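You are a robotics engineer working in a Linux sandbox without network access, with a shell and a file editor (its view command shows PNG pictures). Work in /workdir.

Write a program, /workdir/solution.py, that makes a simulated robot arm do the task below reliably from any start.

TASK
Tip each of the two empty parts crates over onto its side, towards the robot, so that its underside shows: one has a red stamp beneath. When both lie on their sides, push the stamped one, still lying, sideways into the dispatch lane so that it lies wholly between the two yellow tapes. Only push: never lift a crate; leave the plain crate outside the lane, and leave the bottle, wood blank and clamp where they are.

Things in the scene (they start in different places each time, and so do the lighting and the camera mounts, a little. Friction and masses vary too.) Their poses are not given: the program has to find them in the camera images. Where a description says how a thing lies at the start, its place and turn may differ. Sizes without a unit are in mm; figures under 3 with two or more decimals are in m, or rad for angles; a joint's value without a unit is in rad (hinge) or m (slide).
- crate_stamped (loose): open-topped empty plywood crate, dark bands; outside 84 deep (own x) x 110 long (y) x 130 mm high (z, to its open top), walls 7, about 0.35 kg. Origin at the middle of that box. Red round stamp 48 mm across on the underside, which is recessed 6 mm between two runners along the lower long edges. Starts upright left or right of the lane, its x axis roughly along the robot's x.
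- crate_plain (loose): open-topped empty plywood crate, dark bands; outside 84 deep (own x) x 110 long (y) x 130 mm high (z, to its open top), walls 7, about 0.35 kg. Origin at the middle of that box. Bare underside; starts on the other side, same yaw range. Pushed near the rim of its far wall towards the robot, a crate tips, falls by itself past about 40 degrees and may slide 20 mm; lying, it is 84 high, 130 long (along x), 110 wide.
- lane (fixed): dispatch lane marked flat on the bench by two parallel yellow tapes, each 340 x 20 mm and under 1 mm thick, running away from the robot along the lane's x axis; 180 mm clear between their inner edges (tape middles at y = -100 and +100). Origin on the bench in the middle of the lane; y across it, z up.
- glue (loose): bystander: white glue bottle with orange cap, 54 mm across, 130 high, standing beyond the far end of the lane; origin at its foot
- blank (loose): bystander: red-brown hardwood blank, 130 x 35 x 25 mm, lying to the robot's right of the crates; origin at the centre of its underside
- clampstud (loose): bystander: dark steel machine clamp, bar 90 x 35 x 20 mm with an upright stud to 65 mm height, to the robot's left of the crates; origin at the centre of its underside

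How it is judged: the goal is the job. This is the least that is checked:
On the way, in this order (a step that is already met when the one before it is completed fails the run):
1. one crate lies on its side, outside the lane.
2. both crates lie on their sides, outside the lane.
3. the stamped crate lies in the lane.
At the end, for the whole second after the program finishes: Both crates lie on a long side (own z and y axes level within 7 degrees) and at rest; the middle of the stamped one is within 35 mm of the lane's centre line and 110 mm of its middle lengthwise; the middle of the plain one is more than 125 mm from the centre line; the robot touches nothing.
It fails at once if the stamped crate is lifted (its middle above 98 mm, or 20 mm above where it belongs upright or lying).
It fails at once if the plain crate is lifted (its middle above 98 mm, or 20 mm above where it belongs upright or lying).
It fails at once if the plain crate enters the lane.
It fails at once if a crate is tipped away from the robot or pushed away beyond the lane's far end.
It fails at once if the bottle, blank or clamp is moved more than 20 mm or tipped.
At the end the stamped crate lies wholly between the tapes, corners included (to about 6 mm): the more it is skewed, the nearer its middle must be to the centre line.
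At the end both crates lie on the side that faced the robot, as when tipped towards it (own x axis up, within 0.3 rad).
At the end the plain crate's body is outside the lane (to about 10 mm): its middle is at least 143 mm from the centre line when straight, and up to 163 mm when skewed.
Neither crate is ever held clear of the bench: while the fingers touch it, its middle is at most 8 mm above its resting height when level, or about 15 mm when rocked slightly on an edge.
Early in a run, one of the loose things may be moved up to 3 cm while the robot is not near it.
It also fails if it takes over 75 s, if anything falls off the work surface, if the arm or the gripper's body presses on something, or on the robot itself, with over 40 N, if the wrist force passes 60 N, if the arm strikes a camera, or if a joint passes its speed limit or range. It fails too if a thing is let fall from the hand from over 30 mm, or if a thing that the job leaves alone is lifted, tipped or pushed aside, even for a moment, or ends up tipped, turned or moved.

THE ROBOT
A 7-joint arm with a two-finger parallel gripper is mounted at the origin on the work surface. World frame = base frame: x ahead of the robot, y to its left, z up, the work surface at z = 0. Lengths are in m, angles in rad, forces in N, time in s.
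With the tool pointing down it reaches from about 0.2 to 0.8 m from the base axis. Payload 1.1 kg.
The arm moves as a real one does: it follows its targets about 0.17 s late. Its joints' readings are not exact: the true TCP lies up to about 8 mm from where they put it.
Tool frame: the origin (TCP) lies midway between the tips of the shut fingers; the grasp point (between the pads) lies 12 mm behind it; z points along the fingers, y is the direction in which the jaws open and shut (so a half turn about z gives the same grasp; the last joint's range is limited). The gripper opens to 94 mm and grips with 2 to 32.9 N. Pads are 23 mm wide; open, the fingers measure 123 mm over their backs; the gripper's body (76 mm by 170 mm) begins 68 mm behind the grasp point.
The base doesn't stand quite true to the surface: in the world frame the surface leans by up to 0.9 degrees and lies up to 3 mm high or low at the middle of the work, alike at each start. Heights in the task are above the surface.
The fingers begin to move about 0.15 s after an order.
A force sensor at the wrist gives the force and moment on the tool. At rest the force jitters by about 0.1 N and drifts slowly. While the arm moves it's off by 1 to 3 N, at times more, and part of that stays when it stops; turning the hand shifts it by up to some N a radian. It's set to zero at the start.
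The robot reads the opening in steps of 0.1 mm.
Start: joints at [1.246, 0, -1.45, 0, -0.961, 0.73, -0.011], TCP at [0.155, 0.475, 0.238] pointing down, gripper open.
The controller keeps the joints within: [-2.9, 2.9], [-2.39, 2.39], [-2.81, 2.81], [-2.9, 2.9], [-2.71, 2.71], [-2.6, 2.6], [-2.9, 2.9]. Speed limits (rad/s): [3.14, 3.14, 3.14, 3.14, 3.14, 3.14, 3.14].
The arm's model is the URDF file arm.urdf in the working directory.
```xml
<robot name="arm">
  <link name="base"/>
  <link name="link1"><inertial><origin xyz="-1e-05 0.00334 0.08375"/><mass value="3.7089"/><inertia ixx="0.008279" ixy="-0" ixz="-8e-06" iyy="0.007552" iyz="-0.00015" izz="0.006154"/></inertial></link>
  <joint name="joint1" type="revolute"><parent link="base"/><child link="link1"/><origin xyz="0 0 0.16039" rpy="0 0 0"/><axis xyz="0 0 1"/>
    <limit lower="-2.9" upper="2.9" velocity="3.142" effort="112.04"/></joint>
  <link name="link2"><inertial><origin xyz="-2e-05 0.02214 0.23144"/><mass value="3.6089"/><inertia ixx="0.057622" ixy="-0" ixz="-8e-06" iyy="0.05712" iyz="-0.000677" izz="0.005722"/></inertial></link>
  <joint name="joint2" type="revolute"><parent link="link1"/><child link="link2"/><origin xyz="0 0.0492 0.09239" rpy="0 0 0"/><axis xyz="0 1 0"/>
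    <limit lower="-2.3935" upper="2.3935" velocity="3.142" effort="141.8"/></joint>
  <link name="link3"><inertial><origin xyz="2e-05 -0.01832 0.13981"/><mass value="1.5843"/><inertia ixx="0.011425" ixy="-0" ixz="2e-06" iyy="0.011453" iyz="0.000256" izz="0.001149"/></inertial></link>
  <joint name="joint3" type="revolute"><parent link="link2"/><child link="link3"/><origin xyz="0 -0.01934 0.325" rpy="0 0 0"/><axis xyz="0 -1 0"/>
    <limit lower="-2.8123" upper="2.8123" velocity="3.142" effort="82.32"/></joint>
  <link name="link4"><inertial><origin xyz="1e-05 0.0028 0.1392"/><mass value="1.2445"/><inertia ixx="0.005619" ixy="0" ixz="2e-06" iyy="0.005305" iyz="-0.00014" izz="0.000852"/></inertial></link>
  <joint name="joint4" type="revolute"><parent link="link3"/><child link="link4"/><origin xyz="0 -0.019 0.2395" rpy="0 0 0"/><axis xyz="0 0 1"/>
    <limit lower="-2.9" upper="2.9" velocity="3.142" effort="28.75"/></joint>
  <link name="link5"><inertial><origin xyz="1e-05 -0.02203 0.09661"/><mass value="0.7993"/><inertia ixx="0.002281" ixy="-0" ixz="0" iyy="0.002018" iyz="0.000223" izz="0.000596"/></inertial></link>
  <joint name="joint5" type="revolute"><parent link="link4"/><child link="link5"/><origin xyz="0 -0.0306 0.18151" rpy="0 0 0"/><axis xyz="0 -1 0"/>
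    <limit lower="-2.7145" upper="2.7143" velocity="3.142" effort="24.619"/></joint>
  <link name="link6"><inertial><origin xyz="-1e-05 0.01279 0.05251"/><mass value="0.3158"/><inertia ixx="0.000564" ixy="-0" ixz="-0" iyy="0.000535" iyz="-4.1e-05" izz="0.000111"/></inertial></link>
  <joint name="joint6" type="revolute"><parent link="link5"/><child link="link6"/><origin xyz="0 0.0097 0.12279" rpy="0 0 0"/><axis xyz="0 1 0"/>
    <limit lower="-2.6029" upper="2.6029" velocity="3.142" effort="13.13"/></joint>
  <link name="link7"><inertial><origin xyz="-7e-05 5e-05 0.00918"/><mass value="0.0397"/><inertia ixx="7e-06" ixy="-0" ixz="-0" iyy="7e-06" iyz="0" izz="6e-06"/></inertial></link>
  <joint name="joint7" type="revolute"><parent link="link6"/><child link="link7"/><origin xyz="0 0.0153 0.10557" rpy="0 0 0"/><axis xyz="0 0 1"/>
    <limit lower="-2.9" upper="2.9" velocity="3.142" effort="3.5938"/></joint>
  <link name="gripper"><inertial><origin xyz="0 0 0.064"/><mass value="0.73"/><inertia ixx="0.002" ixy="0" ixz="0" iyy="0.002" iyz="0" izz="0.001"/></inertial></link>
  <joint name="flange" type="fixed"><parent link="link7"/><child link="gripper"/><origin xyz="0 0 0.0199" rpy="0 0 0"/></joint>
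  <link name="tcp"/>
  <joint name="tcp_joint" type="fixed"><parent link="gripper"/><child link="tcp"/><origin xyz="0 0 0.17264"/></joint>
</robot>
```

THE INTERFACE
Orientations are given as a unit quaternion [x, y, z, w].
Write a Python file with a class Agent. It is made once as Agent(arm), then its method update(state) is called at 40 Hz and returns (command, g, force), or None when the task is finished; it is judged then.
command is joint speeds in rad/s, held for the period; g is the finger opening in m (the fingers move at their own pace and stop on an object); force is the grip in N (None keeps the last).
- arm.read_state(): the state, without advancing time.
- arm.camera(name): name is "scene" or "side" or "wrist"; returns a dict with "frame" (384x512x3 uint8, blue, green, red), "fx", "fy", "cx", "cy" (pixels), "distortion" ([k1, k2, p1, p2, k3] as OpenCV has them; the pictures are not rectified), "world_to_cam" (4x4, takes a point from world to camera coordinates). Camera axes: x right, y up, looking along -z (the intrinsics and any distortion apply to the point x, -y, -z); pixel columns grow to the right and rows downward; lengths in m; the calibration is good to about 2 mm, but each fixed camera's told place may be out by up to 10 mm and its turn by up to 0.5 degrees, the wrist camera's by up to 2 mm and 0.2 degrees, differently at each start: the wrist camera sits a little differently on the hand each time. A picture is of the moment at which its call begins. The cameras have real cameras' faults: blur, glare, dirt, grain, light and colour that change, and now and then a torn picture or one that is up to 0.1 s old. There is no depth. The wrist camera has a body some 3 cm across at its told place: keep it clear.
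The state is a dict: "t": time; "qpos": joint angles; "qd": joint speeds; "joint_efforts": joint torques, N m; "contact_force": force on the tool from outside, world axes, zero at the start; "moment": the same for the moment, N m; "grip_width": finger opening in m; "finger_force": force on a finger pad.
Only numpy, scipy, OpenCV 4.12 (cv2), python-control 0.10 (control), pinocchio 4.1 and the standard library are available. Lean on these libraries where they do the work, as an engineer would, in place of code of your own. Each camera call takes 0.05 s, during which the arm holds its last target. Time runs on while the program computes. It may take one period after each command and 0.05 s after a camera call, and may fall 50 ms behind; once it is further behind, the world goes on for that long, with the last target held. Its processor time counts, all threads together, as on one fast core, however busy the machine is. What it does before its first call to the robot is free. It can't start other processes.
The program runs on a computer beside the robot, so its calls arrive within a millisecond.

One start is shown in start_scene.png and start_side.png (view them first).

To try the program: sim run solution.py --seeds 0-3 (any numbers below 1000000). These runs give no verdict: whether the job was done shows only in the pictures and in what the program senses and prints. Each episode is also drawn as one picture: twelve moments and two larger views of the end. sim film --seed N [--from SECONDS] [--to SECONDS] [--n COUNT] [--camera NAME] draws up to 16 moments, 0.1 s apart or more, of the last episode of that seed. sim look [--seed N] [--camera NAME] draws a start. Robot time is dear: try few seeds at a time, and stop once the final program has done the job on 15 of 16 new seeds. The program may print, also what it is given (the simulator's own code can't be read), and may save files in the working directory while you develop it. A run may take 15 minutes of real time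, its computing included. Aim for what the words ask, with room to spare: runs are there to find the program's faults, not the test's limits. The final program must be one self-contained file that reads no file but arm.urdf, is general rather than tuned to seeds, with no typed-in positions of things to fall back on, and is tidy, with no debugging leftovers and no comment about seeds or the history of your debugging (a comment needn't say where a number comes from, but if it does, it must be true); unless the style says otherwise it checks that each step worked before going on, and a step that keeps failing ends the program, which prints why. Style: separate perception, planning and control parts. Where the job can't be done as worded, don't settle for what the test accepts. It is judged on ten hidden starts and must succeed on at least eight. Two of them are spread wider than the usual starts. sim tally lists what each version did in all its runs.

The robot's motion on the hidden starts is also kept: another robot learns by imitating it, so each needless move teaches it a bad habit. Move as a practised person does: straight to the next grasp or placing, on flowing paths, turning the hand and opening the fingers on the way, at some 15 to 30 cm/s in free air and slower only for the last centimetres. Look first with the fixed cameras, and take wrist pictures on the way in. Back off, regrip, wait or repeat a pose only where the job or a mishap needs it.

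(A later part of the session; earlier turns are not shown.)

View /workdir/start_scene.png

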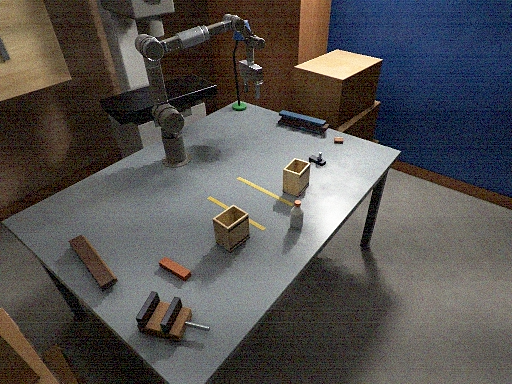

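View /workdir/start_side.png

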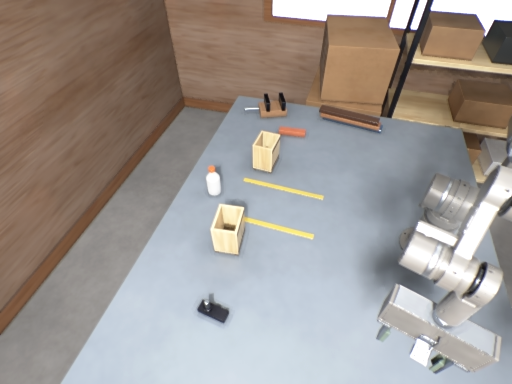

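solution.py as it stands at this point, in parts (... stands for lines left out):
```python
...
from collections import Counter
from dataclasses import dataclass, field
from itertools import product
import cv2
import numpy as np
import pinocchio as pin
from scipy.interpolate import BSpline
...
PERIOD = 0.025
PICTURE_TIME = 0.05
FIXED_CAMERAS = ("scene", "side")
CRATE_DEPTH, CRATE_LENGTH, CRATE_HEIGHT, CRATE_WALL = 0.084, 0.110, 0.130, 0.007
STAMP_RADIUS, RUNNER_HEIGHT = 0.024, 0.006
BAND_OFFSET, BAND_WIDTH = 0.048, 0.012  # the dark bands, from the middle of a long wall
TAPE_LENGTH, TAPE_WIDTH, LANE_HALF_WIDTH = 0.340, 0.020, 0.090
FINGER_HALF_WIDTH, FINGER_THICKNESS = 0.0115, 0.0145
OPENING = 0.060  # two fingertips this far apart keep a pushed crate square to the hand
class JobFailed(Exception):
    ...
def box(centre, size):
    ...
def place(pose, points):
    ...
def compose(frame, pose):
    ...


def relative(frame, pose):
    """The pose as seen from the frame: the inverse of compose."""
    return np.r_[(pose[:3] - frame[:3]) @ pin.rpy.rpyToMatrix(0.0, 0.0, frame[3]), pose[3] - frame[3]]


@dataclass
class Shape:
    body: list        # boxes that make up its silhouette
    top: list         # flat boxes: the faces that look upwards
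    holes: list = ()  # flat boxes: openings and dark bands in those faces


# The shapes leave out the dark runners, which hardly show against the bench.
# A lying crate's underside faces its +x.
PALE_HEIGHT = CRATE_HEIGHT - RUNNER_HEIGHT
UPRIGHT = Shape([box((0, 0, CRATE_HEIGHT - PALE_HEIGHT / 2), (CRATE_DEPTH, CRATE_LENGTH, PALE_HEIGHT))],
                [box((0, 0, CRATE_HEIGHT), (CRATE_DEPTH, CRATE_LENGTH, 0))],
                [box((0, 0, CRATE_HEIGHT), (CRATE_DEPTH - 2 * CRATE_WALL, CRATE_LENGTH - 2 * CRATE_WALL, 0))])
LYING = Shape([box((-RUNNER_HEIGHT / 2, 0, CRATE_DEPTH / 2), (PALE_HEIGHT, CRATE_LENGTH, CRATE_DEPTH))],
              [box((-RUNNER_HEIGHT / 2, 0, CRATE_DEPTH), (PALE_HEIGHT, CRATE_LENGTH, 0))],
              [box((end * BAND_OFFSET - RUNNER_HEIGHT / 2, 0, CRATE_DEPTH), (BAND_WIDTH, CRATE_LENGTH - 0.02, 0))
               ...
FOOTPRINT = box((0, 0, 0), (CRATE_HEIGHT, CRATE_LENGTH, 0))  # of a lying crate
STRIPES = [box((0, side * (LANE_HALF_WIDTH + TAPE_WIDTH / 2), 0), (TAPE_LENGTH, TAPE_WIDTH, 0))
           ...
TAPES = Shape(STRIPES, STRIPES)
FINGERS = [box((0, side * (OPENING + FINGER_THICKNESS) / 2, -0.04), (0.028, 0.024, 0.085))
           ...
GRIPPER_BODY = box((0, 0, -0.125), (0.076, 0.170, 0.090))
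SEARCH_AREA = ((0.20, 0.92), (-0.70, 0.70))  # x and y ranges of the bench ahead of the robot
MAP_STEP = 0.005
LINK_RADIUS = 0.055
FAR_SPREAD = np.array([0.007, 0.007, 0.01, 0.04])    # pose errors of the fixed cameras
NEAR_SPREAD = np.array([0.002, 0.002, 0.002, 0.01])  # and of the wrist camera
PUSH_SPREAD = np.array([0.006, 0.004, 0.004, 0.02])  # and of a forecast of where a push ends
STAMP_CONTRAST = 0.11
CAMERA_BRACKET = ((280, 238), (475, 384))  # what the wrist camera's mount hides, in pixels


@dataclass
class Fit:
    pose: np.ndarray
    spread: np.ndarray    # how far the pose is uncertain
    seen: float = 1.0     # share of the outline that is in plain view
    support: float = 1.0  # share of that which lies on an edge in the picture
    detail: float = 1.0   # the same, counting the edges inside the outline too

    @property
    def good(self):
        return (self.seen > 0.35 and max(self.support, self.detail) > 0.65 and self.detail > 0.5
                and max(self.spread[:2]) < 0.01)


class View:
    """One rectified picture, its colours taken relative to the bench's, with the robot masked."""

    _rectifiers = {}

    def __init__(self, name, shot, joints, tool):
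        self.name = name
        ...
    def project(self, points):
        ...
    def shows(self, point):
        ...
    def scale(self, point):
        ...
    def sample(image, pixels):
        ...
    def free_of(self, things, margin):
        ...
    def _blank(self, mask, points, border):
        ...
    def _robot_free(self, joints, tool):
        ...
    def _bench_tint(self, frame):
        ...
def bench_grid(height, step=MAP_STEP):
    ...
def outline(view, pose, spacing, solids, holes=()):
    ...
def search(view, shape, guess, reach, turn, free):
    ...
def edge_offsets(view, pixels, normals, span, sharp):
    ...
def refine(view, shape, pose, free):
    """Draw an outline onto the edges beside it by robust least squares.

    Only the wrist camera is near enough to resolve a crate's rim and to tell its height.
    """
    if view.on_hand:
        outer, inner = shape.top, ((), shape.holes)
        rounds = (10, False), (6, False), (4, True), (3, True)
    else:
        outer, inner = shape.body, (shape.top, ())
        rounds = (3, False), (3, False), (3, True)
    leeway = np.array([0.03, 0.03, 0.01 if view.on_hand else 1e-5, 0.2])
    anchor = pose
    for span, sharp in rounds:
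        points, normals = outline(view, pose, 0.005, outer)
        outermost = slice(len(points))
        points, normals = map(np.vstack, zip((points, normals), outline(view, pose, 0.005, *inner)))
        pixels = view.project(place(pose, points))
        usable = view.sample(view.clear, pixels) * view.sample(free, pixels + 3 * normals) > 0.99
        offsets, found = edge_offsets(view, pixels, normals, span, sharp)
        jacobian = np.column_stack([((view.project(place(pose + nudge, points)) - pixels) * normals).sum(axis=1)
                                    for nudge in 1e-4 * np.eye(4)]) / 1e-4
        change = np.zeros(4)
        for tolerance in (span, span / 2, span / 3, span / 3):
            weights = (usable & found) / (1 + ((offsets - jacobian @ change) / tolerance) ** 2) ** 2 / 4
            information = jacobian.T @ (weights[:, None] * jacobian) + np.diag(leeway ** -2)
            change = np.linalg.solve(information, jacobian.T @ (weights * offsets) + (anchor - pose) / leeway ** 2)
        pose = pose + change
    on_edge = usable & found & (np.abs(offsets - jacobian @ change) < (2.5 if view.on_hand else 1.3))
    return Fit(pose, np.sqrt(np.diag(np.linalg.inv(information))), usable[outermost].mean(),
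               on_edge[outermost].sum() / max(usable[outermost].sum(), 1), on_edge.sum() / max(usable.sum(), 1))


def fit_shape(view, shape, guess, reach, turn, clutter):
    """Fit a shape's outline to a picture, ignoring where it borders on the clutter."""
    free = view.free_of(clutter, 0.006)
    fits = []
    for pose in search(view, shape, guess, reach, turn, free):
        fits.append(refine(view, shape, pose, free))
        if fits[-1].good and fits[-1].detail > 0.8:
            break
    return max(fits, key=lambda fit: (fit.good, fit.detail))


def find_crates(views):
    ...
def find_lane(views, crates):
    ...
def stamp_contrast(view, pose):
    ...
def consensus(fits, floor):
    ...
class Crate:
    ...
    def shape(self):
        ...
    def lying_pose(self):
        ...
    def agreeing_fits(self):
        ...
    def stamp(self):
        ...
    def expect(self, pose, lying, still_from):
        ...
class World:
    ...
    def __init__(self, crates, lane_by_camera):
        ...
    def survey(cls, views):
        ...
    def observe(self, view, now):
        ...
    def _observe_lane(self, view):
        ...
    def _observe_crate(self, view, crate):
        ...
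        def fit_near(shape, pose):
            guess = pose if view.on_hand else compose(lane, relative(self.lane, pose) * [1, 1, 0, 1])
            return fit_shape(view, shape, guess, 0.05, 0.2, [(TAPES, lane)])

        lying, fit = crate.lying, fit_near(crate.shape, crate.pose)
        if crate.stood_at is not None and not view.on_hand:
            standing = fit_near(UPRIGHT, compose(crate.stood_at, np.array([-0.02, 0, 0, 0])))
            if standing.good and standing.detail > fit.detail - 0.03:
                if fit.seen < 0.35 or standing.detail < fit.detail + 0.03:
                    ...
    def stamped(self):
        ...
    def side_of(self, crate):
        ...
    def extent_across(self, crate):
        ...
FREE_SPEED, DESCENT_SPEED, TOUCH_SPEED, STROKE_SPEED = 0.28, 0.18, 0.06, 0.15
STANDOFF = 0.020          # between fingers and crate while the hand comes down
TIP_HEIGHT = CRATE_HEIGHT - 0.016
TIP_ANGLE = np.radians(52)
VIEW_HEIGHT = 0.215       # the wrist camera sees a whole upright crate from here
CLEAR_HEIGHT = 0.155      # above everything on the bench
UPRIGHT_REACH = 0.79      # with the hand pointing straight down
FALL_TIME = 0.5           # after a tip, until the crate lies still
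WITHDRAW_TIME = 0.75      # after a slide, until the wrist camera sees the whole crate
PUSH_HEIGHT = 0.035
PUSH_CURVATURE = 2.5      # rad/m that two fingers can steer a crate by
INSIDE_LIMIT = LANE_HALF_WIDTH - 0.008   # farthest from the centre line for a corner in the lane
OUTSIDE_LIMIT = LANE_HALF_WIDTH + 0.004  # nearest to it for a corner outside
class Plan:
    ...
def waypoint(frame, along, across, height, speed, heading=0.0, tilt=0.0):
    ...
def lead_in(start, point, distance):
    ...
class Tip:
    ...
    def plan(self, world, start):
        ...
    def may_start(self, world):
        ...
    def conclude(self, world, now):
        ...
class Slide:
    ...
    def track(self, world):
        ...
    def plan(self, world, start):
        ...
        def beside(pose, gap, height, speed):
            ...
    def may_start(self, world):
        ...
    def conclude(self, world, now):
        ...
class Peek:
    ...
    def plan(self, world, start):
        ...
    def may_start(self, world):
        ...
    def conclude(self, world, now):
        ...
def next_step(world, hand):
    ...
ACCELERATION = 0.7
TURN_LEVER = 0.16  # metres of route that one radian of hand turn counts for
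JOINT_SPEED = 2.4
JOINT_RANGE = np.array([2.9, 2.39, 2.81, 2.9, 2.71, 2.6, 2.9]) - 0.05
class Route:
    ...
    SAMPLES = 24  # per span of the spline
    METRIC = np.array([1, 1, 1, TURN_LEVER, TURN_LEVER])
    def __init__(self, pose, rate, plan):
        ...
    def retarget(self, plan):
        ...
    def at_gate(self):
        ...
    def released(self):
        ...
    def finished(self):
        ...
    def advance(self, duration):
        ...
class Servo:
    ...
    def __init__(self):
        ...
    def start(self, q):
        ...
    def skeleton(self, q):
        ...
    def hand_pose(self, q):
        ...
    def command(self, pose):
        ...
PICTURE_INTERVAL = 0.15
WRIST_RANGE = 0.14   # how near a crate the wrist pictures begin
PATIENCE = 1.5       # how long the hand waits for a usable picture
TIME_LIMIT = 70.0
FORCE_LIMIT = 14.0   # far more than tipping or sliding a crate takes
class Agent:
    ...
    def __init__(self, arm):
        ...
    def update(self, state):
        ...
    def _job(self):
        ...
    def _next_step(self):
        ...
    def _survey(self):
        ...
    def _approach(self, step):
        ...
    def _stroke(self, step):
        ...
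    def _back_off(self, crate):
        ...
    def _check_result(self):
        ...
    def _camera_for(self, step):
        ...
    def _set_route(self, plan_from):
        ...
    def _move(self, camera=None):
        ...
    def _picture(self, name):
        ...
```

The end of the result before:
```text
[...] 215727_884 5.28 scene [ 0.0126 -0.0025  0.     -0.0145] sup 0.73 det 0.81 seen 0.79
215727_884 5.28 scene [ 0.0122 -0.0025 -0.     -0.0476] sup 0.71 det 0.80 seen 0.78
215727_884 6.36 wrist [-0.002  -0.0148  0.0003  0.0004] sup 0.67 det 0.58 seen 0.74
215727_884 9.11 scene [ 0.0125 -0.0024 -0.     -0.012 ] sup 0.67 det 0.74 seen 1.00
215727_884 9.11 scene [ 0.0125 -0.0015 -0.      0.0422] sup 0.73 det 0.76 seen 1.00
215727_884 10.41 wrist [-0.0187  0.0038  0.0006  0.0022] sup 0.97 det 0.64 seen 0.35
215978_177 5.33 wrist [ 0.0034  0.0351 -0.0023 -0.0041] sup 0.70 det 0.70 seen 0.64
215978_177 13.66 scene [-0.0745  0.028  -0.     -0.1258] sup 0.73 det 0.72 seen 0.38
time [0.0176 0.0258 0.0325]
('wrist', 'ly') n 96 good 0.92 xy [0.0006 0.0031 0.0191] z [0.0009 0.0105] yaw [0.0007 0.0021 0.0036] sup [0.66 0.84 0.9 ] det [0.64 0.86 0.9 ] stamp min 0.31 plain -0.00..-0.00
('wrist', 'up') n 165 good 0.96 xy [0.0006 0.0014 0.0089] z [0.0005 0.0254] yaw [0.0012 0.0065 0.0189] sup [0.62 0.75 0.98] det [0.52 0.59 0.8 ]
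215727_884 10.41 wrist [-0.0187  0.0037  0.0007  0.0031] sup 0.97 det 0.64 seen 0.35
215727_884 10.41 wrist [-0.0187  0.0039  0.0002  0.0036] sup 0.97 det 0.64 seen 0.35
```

```bash
cd /workdir; python3 - <<'E'
s=open('solution.py').read()
def rep(a,b):
    global s
    assert s.count(a)==1,a
    s=s.replace(a,b)
def between(a,b,new):
    global s
    i=s.index(a);j=s.index(b,i);s=s[:i]+new+s[j:]
between("@dataclass\nclass Fit","class View",'''@dataclass
class Fit:
    pose: np.ndarray
    spread: np.ndarray    # how far the pose is uncertain
    seen: float = 1.0     # share of the outline that is in plain view
    support: float = 1.0  # share of the visible edges that the picture bears out
    good: bool = True


''')
between("    return Fit(pose, np.sqrt","def fit_shape",'''    spread = np.sqrt(np.diag(np.linalg.inv(information)))
    seen = usable[outermost].mean()
    support, outer_support = (on_edge[part].sum() / max(usable[part].sum(), 1) for part in (slice(None), outermost))
    # Even light on two adjoining faces can hide one edge, whether of the outline or inside it.
    supported = support > 0.65 or (support > 0.5 and outer_support > 0.65)
    return Fit(pose, spread, seen, support, supported and seen > least_seen and max(spread[:2]) < 0.01)


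''')
rep("        rounds = (10, False), (6, False), (4, True), (3, True)\n","        rounds = (10, False), (6, False), (4, True), (3, True)\n        height_leeway, edge_slack, least_seen = 0.01, 2.5, 0.37\n")
rep("        rounds = (3, False), (3, False), (3, True)\n","        rounds = (3, False), (3, False), (3, True)\n        height_leeway, edge_slack, least_seen = 1e-5, 1.3, 0.5\n")
rep("0.01 if view.on_hand else 1e-5","height_leeway")
rep("(2.5 if view.on_hand else 1.3)","edge_slack")
s=s.replace(".detail",".support")
rep("if fit.seen < 0.35 or","if fit.seen < 0.5 or")
open('solution.py','w').write(s)
E
sed -i 's/f\.detail/f.support/g' dev/bench.py; OMP_NUM_THREADS=1 python3 dev/bench.py | head -6; cat solution.py; awk 'length>120' solution.py
```

```text
('scene', 'ly') n 93 good 0.98 xy [0.0061 0.0107 0.0317] z [0. 0.] yaw [0.023  0.0667 0.1488] sup [0.6  0.73 0.81] det [0.6  0.73 0.81] stamp min 0.21 plain -0.05..0.18
('scene', 'up') n 63 good 1.00 xy [0.0057 0.0097 0.011 ] z [0. 0.] yaw [0.0118 0.0605 0.0818] sup [0.77 0.81 0.86] det [0.77 0.81 0.86]
('side', 'ly') n 33 good 0.91 xy [0.0037 0.005  0.0063] z [0. 0.] yaw [0.0062 0.0122 0.0149] sup [0.56 0.73 0.85] det [0.56 0.73 0.85]
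('side', 'up') n 42 good 1.00 xy [0.0037 0.0067 0.0068] z [0. 0.] yaw [0.0148 0.028  0.037 ] sup [0.66 0.72 0.83] det [0.66 0.72 0.83]
('wrist', 'ly') n 96 good 0.90 xy [0.0005 0.0028 0.0106] z [0.001  0.0105] yaw [0.0007 0.002  0.0028] sup [0.82 0.86 0.9 ] det [0.82 0.86 0.9 ] stamp min 0.31 plain -0.00..-0.00
('wrist', 'up') n 165 good 0.96 xy [0.0006 0.0014 0.0089] z [0.0005 0.0254] yaw [0.0012 0.0065 0.0189] sup [0.52 0.59 0.8 ] det [0.52 0.59 0.8 ]
"""Tip two crates towards the robot, then push the stamped one into the dispatch lane.

Perception  fits the outlines of the crates and the tapes to the pictures and reads the stamp.
Planning    chooses the next step from what is known and lays out the hand's route for it.
Control     runs along a route at a smooth pace and turns hand poses into joint speeds.
Agent       joins the three: it looks while the hand moves and checks every step.

A thing's pose is (x, y, z, yaw) of the middle of its footprint. A hand pose is
(x, y, z, heading, tilt) of the TCP: the heading points to the side that carries the wrist
camera, and a positive tilt swings the fingertips to that side.
"""
from collections import Counter
from dataclasses import dataclass, field
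from itertools import product

import cv2
import numpy as np
import pinocchio as pin
from scipy.interpolate import BSpline

cv2.setNumThreads(1)

PERIOD = 0.025
PICTURE_TIME = 0.05
FIXED_CAMERAS = ("scene", "side")

CRATE_DEPTH, CRATE_LENGTH, CRATE_HEIGHT, CRATE_WALL = 0.084, 0.110, 0.130, 0.007
STAMP_RADIUS, RUNNER_HEIGHT = 0.024, 0.006
BAND_OFFSET, BAND_WIDTH = 0.048, 0.012  # the dark bands, from the middle of a long wall
TAPE_LENGTH, TAPE_WIDTH, LANE_HALF_WIDTH = 0.340, 0.020, 0.090
FINGER_HALF_WIDTH, FINGER_THICKNESS = 0.0115, 0.0145
OPENING = 0.060  # two fingertips this far apart keep a pushed crate square to the hand


class JobFailed(Exception):
    """A step cannot be done; the message says why."""


# ---------------------------------------------------------------- geometry

def box(centre, size):
    """The eight corners of an axis-aligned box."""
    return np.array(centre) + np.array(list(product((-0.5, 0.5), repeat=3))) * size


def place(pose, points):
    """Points given in the frame of a pose, in the frame that the pose is given in."""
    return np.asarray(points) @ pin.rpy.rpyToMatrix(0.0, 0.0, pose[3]).T + pose[:3]


def compose(frame, pose):
    return np.r_[place(frame, pose[:3]), frame[3] + pose[3]]


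def relative(frame, pose):
    """The pose as seen from the frame: the inverse of compose."""
    return np.r_[(pose[:3] - frame[:3]) @ pin.rpy.rpyToMatrix(0.0, 0.0, frame[3]), pose[3] - frame[3]]


@dataclass
class Shape:
    body: list        # boxes that make up its silhouette
    top: list         # flat boxes: the faces that look upwards
    holes: list = ()  # flat boxes: openings and dark bands in those faces


# The shapes leave out the dark runners, which hardly show against the bench.
# A lying crate's underside faces its +x.
PALE_HEIGHT = CRATE_HEIGHT - RUNNER_HEIGHT
UPRIGHT = Shape([box((0, 0, CRATE_HEIGHT - PALE_HEIGHT / 2), (CRATE_DEPTH, CRATE_LENGTH, PALE_HEIGHT))],
                [box((0, 0, CRATE_HEIGHT), (CRATE_DEPTH, CRATE_LENGTH, 0))],
                [box((0, 0, CRATE_HEIGHT), (CRATE_DEPTH - 2 * CRATE_WALL, CRATE_LENGTH - 2 * CRATE_WALL, 0))])
LYING = Shape([box((-RUNNER_HEIGHT / 2, 0, CRATE_DEPTH / 2), (PALE_HEIGHT, CRATE_LENGTH, CRATE_DEPTH))],
              [box((-RUNNER_HEIGHT / 2, 0, CRATE_DEPTH), (PALE_HEIGHT, CRATE_LENGTH, 0))],
              [box((end * BAND_OFFSET - RUNNER_HEIGHT / 2, 0, CRATE_DEPTH), (BAND_WIDTH, CRATE_LENGTH - 0.02, 0))
               for end in (-1, 1)])
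FOOTPRINT = box((0, 0, 0), (CRATE_HEIGHT, CRATE_LENGTH, 0))  # of a lying crate
STRIPES = [box((0, side * (LANE_HALF_WIDTH + TAPE_WIDTH / 2), 0), (TAPE_LENGTH, TAPE_WIDTH, 0))
           for side in (-1, 1)]
TAPES = Shape(STRIPES, STRIPES)
FINGERS = [box((0, side * (OPENING + FINGER_THICKNESS) / 2, -0.04), (0.028, 0.024, 0.085))
           for side in (-1, 1)]
GRIPPER_BODY = box((0, 0, -0.125), (0.076, 0.170, 0.090))


# ---------------------------------------------------------------- perception

SEARCH_AREA = ((0.20, 0.92), (-0.70, 0.70))  # x and y ranges of the bench ahead of the robot
MAP_STEP = 0.005
LINK_RADIUS = 0.055
FAR_SPREAD = np.array([0.007, 0.007, 0.01, 0.04])    # pose errors of the fixed cameras
NEAR_SPREAD = np.array([0.002, 0.002, 0.002, 0.01])  # and of the wrist camera
PUSH_SPREAD = np.array([0.006, 0.004, 0.004, 0.02])  # and of a forecast of where a push ends
STAMP_CONTRAST = 0.11
CAMERA_BRACKET = ((280, 238), (475, 384))  # what the wrist camera's mount hides, in pixels


@dataclass
class Fit:
    pose: np.ndarray
    spread: np.ndarray    # how far the pose is uncertain
    seen: float = 1.0     # share of the outline that is in plain view
    support: float = 1.0  # share of the visible edges that the picture bears out
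    good: bool = True


class View:
    """One rectified picture, its colours taken relative to the bench's, with the robot masked."""

    _rectifiers = {}

    def __init__(self, name, shot, joints, tool):
        self.name = name
        self.on_hand = name not in FIXED_CAMERAS
        matrix = np.array([[shot["fx"], 0, shot["cx"]], [0, shot["fy"], shot["cy"]], [0, 0, 1]])
        self.focal = shot["fx"]
        self.projection = matrix @ np.diag([1, -1, -1]) @ shot["world_to_cam"][:3]
        self.eye = np.linalg.inv(shot["world_to_cam"])[:3, 3]
        self.size = shot["frame"].shape[1::-1]
        if name not in self._rectifiers:
            self._rectifiers[name] = cv2.initUndistortRectifyMap(
                matrix, np.asarray(shot["distortion"]), None, matrix, self.size, cv2.CV_16SC2)
        frame = cv2.remap(shot["frame"], *self._rectifiers[name], cv2.INTER_LINEAR,
                          borderMode=cv2.BORDER_REPLICATE)
        frame = cv2.GaussianBlur(frame.astype(np.float32), (5, 5), 0.8)
        self.clear = self._robot_free(joints, tool)
        self.colour = cv2.transform(frame, np.diag(1 / self._bench_tint(frame)))
        blue, green, red = cv2.split(self.colour)
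        self.brightness = blue + green + red + 30
        self.yellow = np.minimum(red, green) - blue
        # 1 on plywood and on tape, 0 on the grey bench
        self.warm = np.clip((self.yellow / self.brightness - 0.01) / 0.05, 0, 1)
        # The same, but higher on the lit top of a crate than on its shaded walls
        self.lit_warm = (self.warm + np.clip(self.yellow / (0.08 * np.median(self.brightness[::8, ::8]) + 10), 0, 1)) / 2

    def project(self, points):
        h = points @ self.projection[:, :3].T + self.projection[:, 3]
        return h[..., :2] / np.maximum(h[..., 2:], 0.005)

    def shows(self, point):
        pixel = self.project(point)
        return bool(np.all((pixel > 20) & (pixel < np.array(self.size) - 20)))

    def scale(self, point):
        """Pixels per metre at a point."""
        return self.focal / np.linalg.norm(point - self.eye)

    @staticmethod
    def sample(image, pixels):
        """Image values at an array of pixel positions; zero outside the picture."""
        grid = pixels.reshape(-1, pixels.shape[-2], 2).astype(np.float32)
        values = cv2.remap(image, grid, None, cv2.INTER_LINEAR)
        return values.reshape(pixels.shape[:-1] + image.shape[2:])

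    def free_of(self, things, margin):
        """Mask that is 1 away from the given (shape, pose) pairs."""
        mask = np.ones_like(self.clear)
        for shape, pose in things:
            for corners in shape.body:
                self._blank(mask, place(pose, corners), 2 * margin * self.scale(pose[:3]))
        return mask

    def _blank(self, mask, points, border):
        hull = cv2.convexHull(np.clip(self.project(points), -5000, 5000).astype(np.int32))
        cv2.fillConvexPoly(mask, hull, 0)
        cv2.polylines(mask, [hull], True, 0, max(1, round(border)))

    def _robot_free(self, joints, tool):
        mask = np.zeros(self.size[::-1], np.float32)
        mask[4:-4, 4:-4] = 1
        for corners in FINGERS if self.on_hand else FINGERS + [GRIPPER_BODY]:
            self._blank(mask, corners @ tool.rotation.T + tool.translation, 6 if self.on_hand else 3)
        if self.on_hand:
            cv2.rectangle(mask, *CAMERA_BRACKET, 0, cv2.FILLED)
        else:
            for link in np.stack([joints[:-1], joints[1:]], axis=1):
                self._blank(mask, link, 2 * LINK_RADIUS * self.scale(link.mean(axis=0)))
        return mask

    def _bench_tint(self, frame):
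        pixels = self.project(bench_grid(0.0, 0.015)).reshape(-1, 2)
        colours = self.sample(frame, pixels)[self.sample(self.clear, pixels) > 0.99] + 1
        if len(colours) < 20:
            return np.ones(3)
        tints = colours / colours.mean(axis=1, keepdims=True)
        tints = tints[np.argsort(tints[:, 2] - tints[:, 0])]
        return np.median(tints[:len(tints) * 2 // 3], axis=0)


def bench_grid(height, step=MAP_STEP):
    """Points over the search area at one height, indexed [y, x]."""
    x, y = np.meshgrid(*(np.arange(low, high, step) for low, high in SEARCH_AREA))
    return np.dstack([x, y, np.full_like(x, height)])


def outline(view, pose, spacing, solids, holes=()):
    """Points along the boxes' silhouettes, in their own frame, and their normals in the picture.

    The normals point out of the solids and into the holes.
    """
    points, normals = [np.empty((0, 3))], [np.empty((0, 2))]
    for corners, sign in [(solid, 1) for solid in solids] + [(hole, -1) for hole in holes]:
        pixels = view.project(place(pose, corners))
        hull = cv2.convexHull(pixels.astype(np.float32), returnPoints=False).ravel()
        for a, b in zip(hull, np.roll(hull, -1)):
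            along = pixels[b] - pixels[a]
            length = np.linalg.norm(along)
            if length < 3:
                continue
            count = max(1, round(min(length / 2, np.linalg.norm(corners[b] - corners[a]) / spacing)))
            shares = (np.arange(count)[:, None] + 1) / (count + 1)
            points.append(corners[a] + shares * (corners[b] - corners[a]))
            normals.append(np.tile(sign * np.array([along[1], -along[0]]) / length, (count, 1)))
    return np.vstack(points), np.vstack(normals)


def search(view, shape, guess, reach, turn, free):
    """Distinct poses near a guess whose outlines part warm colour from grey, the best first."""
    step = 0.0075
    offsets = step * np.arange(-round(reach / step), round(reach / step) + 1)
    shifts = np.array(list(product(offsets, offsets, [0.0])))
    probe = max(2.0, 0.7 * step * view.scale(guess[:3]))
    # What cannot be seen scores half of a match, so that it neither draws nor repels the outline.
    inside, outside = ((view.lit_warm - level) * view.clear * free for level in (0.6, 0.2))
    poses, scores = [], []
    for yaw in np.linspace(-turn, turn, 2 * round(turn / 0.1) + 1):
        pose = guess + [0, 0, 0, yaw]
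        points, normals = outline(view, pose, 0.016, shape.body + shape.top)
        pixels = view.project(place(pose, points) + shifts[:, None])
        poses.append(pose + np.pad(shifts, ((0, 0), (0, 1))))
        scores.append((view.sample(inside, pixels - probe * normals)
                       - view.sample(outside, pixels + probe * normals)).mean(axis=1))
    poses, scores = np.vstack(poses), np.concatenate(scores)
    for _ in range(3):
        best = poses[scores.argmax()]
        scores[np.linalg.norm(poses[:, :2] - best[:2], axis=1) < 1.6 * step] = -np.inf
        yield best


def edge_offsets(view, pixels, normals, span, sharp):
    """Distance along each normal to the strongest edge within the span, and whether there is one.

    An edge is a fall in colour or in brightness. A sharp search takes a rise in brightness too:
    the cameras resolve brightness more finely than colour.
    """
    steps = np.arange(-span - 2, span + 3)
    line = pixels[:, None] + steps[None, :, None] * normals[:, None]
    yellow, brightness = view.sample(view.yellow, line), view.sample(view.brightness, line)
    paling, dimming = yellow[:, :-2] - yellow[:, 2:], brightness[:, :-2] - brightness[:, 2:]
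    strength = paling + (0.5 if view.on_hand else 0.05) * (np.abs(dimming) if sharp else np.maximum(dimming, 0))
    rows, peak = np.arange(len(pixels)), strength[:, 1:-1].argmax(axis=1) + 1
    before, top, after = (strength[rows, peak + k] for k in (-1, 0, 1))
    fraction = 0.5 * (before - after) / np.minimum(before - 2 * top + after, -1e-6)
    found = (top >= np.maximum(before, after)) & (paling[rows, peak] > 0.005 * brightness[rows, peak + 1])
    return steps[peak + 1] + np.clip(fraction, -0.5, 0.5), found


def refine(view, shape, pose, free):
    """Draw an outline onto the edges beside it by robust least squares.

    Only the wrist camera is near enough to resolve a crate's rim and to tell its height.
    """
    if view.on_hand:
        outer, inner = shape.top, ((), shape.holes)
        rounds = (10, False), (6, False), (4, True), (3, True)
        height_leeway, edge_slack, least_seen = 0.01, 2.5, 0.37
    else:
        outer, inner = shape.body, (shape.top, ())
        rounds = (3, False), (3, False), (3, True)
        height_leeway, edge_slack, least_seen = 1e-5, 1.3, 0.5
    leeway = np.array([0.03, 0.03, height_leeway, 0.2])
    anchor = pose
    for span, sharp in rounds:
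        points, normals = outline(view, pose, 0.005, outer)
        outermost = slice(len(points))
        points, normals = map(np.vstack, zip((points, normals), outline(view, pose, 0.005, *inner)))
        pixels = view.project(place(pose, points))
        usable = view.sample(view.clear, pixels) * view.sample(free, pixels + 3 * normals) > 0.99
        offsets, found = edge_offsets(view, pixels, normals, span, sharp)
        jacobian = np.column_stack([((view.project(place(pose + nudge, points)) - pixels) * normals).sum(axis=1)
                                    for nudge in 1e-4 * np.eye(4)]) / 1e-4
        change = np.zeros(4)
        for tolerance in (span, span / 2, span / 3, span / 3):
            weights = (usable & found) / (1 + ((offsets - jacobian @ change) / tolerance) ** 2) ** 2 / 4
            information = jacobian.T @ (weights[:, None] * jacobian) + np.diag(leeway ** -2)
            change = np.linalg.solve(information, jacobian.T @ (weights * offsets) + (anchor - pose) / leeway ** 2)
        pose = pose + change
    on_edge = usable & found & (np.abs(offsets - jacobian @ change) < edge_slack)
    spread = np.sqrt(np.diag(np.linalg.inv(information)))
< truncated lines 296-626 >
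...HT, TOUCH_SPEED)]
        stroke += [beside(pose, 0, PUSH_HEIGHT, STROKE_SPEED) for pose in poses[1:]]
        stroke += 2 * [beside(last, 0, PUSH_HEIGHT, TOUCH_SPEED)]
        departure = [beside(last, 0.015, PUSH_HEIGHT + 0.01, FREE_SPEED), beside(last, STANDOFF, top, FREE_SPEED),
                     beside(last, STANDOFF, top + 0.05, FREE_SPEED)]
        return Plan(approach, stroke, departure)

    def may_start(self, world):
        if not self.crate.lying:
            return bool(self.crate.far_fits or self.crate.near_fits)
        return all(crate.confirmed for crate in world.crates) and world.stamped()[1]

    def conclude(self, world, now):
        self.crate.expect(self.track(world)[0][-1], self.crate.lying, now + WITHDRAW_TIME)


@dataclass(frozen=True)
class Peek:
    """Turn the wrist camera on a tipped crate that the fixed cameras cannot make out."""
    crate: Crate
    name = "make out the crates' undersides"
    tries = 1
    fits_wanted = np.inf  # it looks until another step is due, or patience runs out
    checked_by = ("wrist", "scene", "side")

    def plan(self, world, start):
        post = waypoint(self.crate.pose, CRATE_HEIGHT / 2 - 0.01, 0, CLEAR_HEIGHT, FREE_SPEED, tilt=-0.35)
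        return Plan([lead_in(start, post, 0.06), post, post], [post], [])

    def may_start(self, world):
        return True

    def conclude(self, world, now):
        self.crate.peeked = True


def next_step(world, hand):
    """The step that is due, or None when the job seems done."""
    upright = [crate for crate in world.crates if not crate.lying]
    if upright:
        crate = min(upright, key=lambda crate: np.linalg.norm(crate.pose[:2] - hand[:2]))
        would_fall_into_lane = world.extent_across(crate)[0] < OUTSIDE_LIMIT
        return Slide(crate, inwards=False) if would_fall_into_lane else Tip(crate)
    stamped, certain = world.stamped()
    plain = next(crate for crate in world.crates if crate is not stamped)
    if not plain.confirmed and plain.far_looks > 4:
        return Peek(plain)
    if not certain and min(crate.far_looks for crate in world.crates) > 2:
        return Peek(plain if stamped.peeked else stamped)
    if certain and plain.confirmed and world.extent_across(plain)[0] < LANE_HALF_WIDTH:
        return Slide(plain, inwards=False)
    if world.extent_across(stamped)[1] > INSIDE_LIMIT:
        return Slide(stamped, inwards=True)
    return None


# ---------------------------------------------------------------- control

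ACCELERATION = 0.7
TURN_LEVER = 0.16  # metres of route that one radian of hand turn counts for
JOINT_SPEED = 2.4
JOINT_RANGE = np.array([2.9, 2.39, 2.81, 2.9, 2.71, 2.6, 2.9]) - 0.05


class Route:
    """Runs along the B-spline of a plan. Corrections to the plan are eased in on the way.

    The hand stops at the end of the approach unless `cleared` has been set by then.
    """

    SAMPLES = 24  # per span of the spline
    METRIC = np.array([1, 1, 1, TURN_LEVER, TURN_LEVER])

    def __init__(self, pose, rate, plan):
        self.speed = np.linalg.norm(rate * self.METRIC)
        self.head = [np.r_[pose, FREE_SPEED], np.r_[pose + 0.3 * rate, FREE_SPEED]]
        self.retarget(plan)
        self.points, self.eased = self.goal.copy(), self.goal.copy()
        spans = len(self.points) - 3
        knots = np.r_[[0] * 3, np.arange(spans + 1), [spans] * 3]
        self.basis = BSpline.design_matrix(np.linspace(0, spans, spans * self.SAMPLES + 1), knots, 3).toarray()
        self.indices = np.arange(len(self.basis))
        self.gate = min(len(plan.approach), spans) * self.SAMPLES
        self.release = min(len(plan.approach) + len(plan.stroke) - 1, spans) * self.SAMPLES
        self.end_speed = plan.end_speed
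        self.index, self.cleared = 0.0, False
        self.pose, self.rate = pose, rate

    def retarget(self, plan):
        self.goal = np.array(self.head + plan.approach + plan.stroke + plan.departure)

    @property
    def at_gate(self):
        return self.index >= self.gate - 1e-6

    @property
    def released(self):
        return self.index >= self.release - 1e-6

    @property
    def finished(self):
        return self.index >= self.indices[-1] - 1e-6

    def advance(self, duration):
        blend = 1 - np.exp(-duration / 0.08)
        self.eased += blend * (self.goal - self.eased)
        self.points += blend * (self.eased - self.points)
        path = self.basis @ self.points
        chords = np.diff(path[:, :5], axis=0) * self.METRIC
        lengths = np.linalg.norm(chords, axis=1) + 1e-7
        distance = np.r_[0, np.cumsum(lengths)]
        limit = path[:, 5].copy()
        bends = np.linalg.norm(np.diff(chords / lengths[:, None], axis=0), axis=1) / (lengths[1:] + lengths[:-1]) * 2
        limit[1:-1] = np.minimum(limit[1:-1], np.sqrt(ACCELERATION / (bends + 1e-6)))
        stop = self.indices[-1] if self.cleared else self.gate
        limit[stop] = self.end_speed if self.cleared else 0
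        # The fastest pace from which every later limit can still be met.
        braking = np.minimum.accumulate((limit ** 2 + 2 * ACCELERATION * distance)[::-1])[::-1]
        here = np.interp(self.index, self.indices, distance)
        ahead = here + self.speed * duration / 2
        allowed = np.sqrt(max(np.interp(ahead, distance, braking) - 2 * ACCELERATION * ahead, 0.015 ** 2))
        self.speed = np.clip(allowed, self.speed - 2 * ACCELERATION * duration, self.speed + ACCELERATION * duration)
        self.index = min(np.interp(here + self.speed * duration, distance, self.indices), stop)
        span = min(int(self.index), len(lengths) - 1)
        self.pose = path[span, :5] + (self.index - span) * (path[span + 1, :5] - path[span, :5])
        if self.index >= stop:
            self.speed = min(self.speed, limit[stop])
        self.rate = self.speed * chords[span] / lengths[span] / self.METRIC


class Servo:
    """Turns hand poses into joint speeds, keeping the spare joint near the start posture."""

    def __init__(self):
        self.model = pin.buildModelFromUrdf("arm.urdf")
        self.data = self.model.createData()
        self.tcp = self.model.getFrameId("tcp")
        self.target = self.posture = None

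    def start(self, q):
        self.target, self.posture = q.copy(), q.copy()

    def skeleton(self, q):
        """The joints' positions and the tool's frame."""
        pin.framesForwardKinematics(self.model, self.data, q)
        return np.array([joint.translation for joint in self.data.oMi]), self.data.oMf[self.tcp].copy()

    def hand_pose(self, q):
        tool = self.skeleton(q)[1]
        camera_side = -tool.rotation[:, 0]
        return np.r_[tool.translation, np.arctan2(camera_side[1], camera_side[0]), np.arcsin(camera_side[2])]

    def command(self, pose):
        """Joint speeds that bring the arm's target to the pose in one period."""
        rotation = pin.rpy.rpyToMatrix(0.0, np.pi - pose[4], pose[3])
        weights = np.array([1, 1, 1, 0.2, 0.2, 0.2])
        pull = 0.01 * np.array([0, 0, 1, 1, 1, 1, 0])
        q = self.target + pull * (self.posture - self.target)
        for _ in range(4):
            tool = self.skeleton(q)[1]
            error = weights * np.r_[pose[:3] - tool.translation, pin.log3(rotation @ tool.rotation.T)]
            jacobian = weights[:, None] * pin.computeFrameJacobian(
                self.model, self.data, q, self.tcp, pin.LOCAL_WORLD_ALIGNED)
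            q = q + jacobian.T @ np.linalg.solve(jacobian @ jacobian.T + 4e-4 * np.eye(6), error)
            q = np.clip(q, -JOINT_RANGE, JOINT_RANGE)
        speeds = (q - self.target) / PERIOD
        speeds /= max(1, np.abs(speeds).max() / JOINT_SPEED)
        self.target = self.target + speeds * PERIOD
        return speeds


# ---------------------------------------------------------------- the job

PICTURE_INTERVAL = 0.15
WRIST_RANGE = 0.14   # how near a crate the wrist pictures begin
PATIENCE = 1.5       # how long the hand waits for a usable picture
TIME_LIMIT = 70.0
FORCE_LIMIT = 14.0   # far more than tipping or sliding a crate takes


class Agent:
    """Runs the job as a generator that yields one joint speed command per period."""

    def __init__(self, arm):
        self.arm = arm
        self.servo = Servo()
        self.job = self._job()
        self.state = self.world = self.route = None
        self.route_time = self.picture_time = 0.0
        self.checking_cameras, self.checks_made = Tip.checked_by, 0

    def update(self, state):
        self.state = state
        try:
            if state["t"] > TIME_LIMIT:
                raise JobFailed("out of time")
            return next(self.job), OPENING, None
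        except StopIteration:
            print("Done: the stamped crate lies in the lane and the plain one outside it.")
        except JobFailed as reason:
            print(f"Giving up: {reason}.")
        return None

    def _job(self):
        self.servo.start(self.state["qpos"])
        self.world = self._survey()
        tries = Counter()
        while (step := self._next_step()) is not None:
            if tries[step] >= step.tries:
                raise JobFailed(f"could not {step.name} in {step.tries} tries")
            if (yield from self._approach(step)):
                tries[step] += 1
                yield from self._stroke(step)
            if self._next_step() is None:
                yield from self._check_result()

    def _next_step(self):
        return next_step(self.world, self.servo.hand_pose(self.state["qpos"]))

    def _survey(self):
        for _ in range(5):
            world = World.survey([self._picture(name) for name in FIXED_CAMERAS])
            if world is not None:
                return world
        raise JobFailed("the cameras do not show two upright crates with the lane between them")

    def _approach(self, step):
        """Travel to the step's crate, looking on the way. False if another step proves due."""
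        self._set_route(step.plan)
        start, deadline = self.route.pose, np.inf
        while not (self.route.at_gate and self.route.cleared):
            now = self.state["t"]
            if self.route.at_gate:
                deadline = min(deadline, now + PATIENCE)
            if step.may_start(self.world):
                self.route.cleared |= step.crate.agreeing_fits >= step.fits_wanted or now > deadline
            elif now > deadline:
                raise JobFailed("a crate is not to be seen where it should be")
            if (yield from self._move(self._camera_for(step))):
                if self._next_step() != step:
                    return False
                self.route.retarget(step.plan(self.world, start))
        return True

    def _stroke(self, step):
        """Run the rest of the route, backing off if the hand meets something solid."""
        free_force = self.state["contact_force"]
        while not self.route.released:
            if np.linalg.norm(self.state["contact_force"] - free_force) > FORCE_LIMIT:
                yield from self._back_off(step.crate)
                return
            yield from self._move()
        step.conclude(self.world, self.state["t"])
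        self.checking_cameras, self.checks_made = step.checked_by, 0
        while not self.route.finished:
            yield from self._move(self._camera_for(None))

    def _back_off(self, crate):
        print("The hand met something solid; backing off.")
        pose = self.servo.hand_pose(self.state["qpos"])
        away = (pose[:2] - crate.pose[:2]) / np.linalg.norm(pose[:2] - crate.pose[:2])
        points = [np.r_[pose[:2] + 0.01 * away, height, pose[3:], DESCENT_SPEED]
                  for height in np.linspace(pose[2] + 0.01, VIEW_HEIGHT, 3)]
        self.route = Route(pose, np.zeros(5), Plan([], [], points))
        self.route.cleared = True
        while not self.route.finished:
            yield from self._move()
        crate.expect(crate.pose, crate.lying, self.state["t"])

    def _check_result(self):
        """Look until both crates have been seen since they were last pushed, and the arm is at rest."""
        deadline = self.state["t"] + 2 * PATIENCE
        while not all(crate.confirmed for crate in self.world.crates) or np.abs(self.state["qd"]).max() > 0.05:
            if self.state["t"] > deadline:
                raise JobFailed("a crate is not to be seen where it should be")
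            yield from self._move(self._camera_for(None))

    def _camera_for(self, step):
        """The camera whose picture is wanted now, if any."""
        world, now = self.world, self.state["t"]
        if now < self.picture_time + PICTURE_INTERVAL - PERIOD - 1e-3:
            return None
        all_lying = all(crate.lying for crate in world.crates)
        settled = all(now + PERIOD >= crate.still_from for crate in world.crates)
        in_doubt = not all(crate.confirmed for crate in world.crates) or (all_lying and not world.stamped()[1])
        waiting = self.route.at_gate and not self.route.cleared
        if settled and (waiting or in_doubt and (self.checks_made < 4 or self.route.at_gate)):
            self.checks_made += 1
            return self.checking_cameras[(self.checks_made - 1) % len(self.checking_cameras)]
        if step is not None and now >= step.crate.still_from and step.crate.agreeing_fits < 3:
            hand = self.servo.hand_pose(self.state["qpos"])
            offset = relative(hand[:4], step.crate.pose)[:2]
            if np.linalg.norm(offset) < WRIST_RANGE and offset[0] > -0.06:
                return "wrist"
        return None

    def _set_route(self, plan_from):
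        if self.route is None:
            pose, rate = self.servo.hand_pose(self.servo.target), np.zeros(5)
            self.route_time = self.state["t"]
        else:
            pose, rate = self.route.pose, self.route.rate
        self.route = Route(pose, rate, plan_from(self.world, pose))

    def _move(self, camera=None):
        """One period along the route, followed by a picture if a camera is named.

        The arm's target stands still during a picture, so it is sent half that time ahead.
        """
        until = self.state["t"] + PERIOD + (PICTURE_TIME / 2 if camera else 0)
        self.route.advance(np.clip(until - self.route_time, PERIOD / 2, PERIOD + PICTURE_TIME))
        self.route_time = until
        yield self.servo.command(self.route.pose)
        if camera:
            self.world.observe(self._picture(camera), self.picture_time)
        return camera is not None

    def _picture(self, name):
        self.picture_time = self.state["t"]
        view = View(name, self.arm.camera(name), *self.servo.skeleton(self.state["qpos"]))
        self.state = self.arm.read_state()
        return view
        self.lit_warm = (self.warm + np.clip(self.yellow / (0.08 * np.median(self.brightness[::8, ::8]) + 10), 0, 1)) / 2
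        scores = np.where(between, cv2.filter2D(stripes, -1, pattern / pattern.sum(), borderType=cv2.BORDER_CONSTANT), -1)
```

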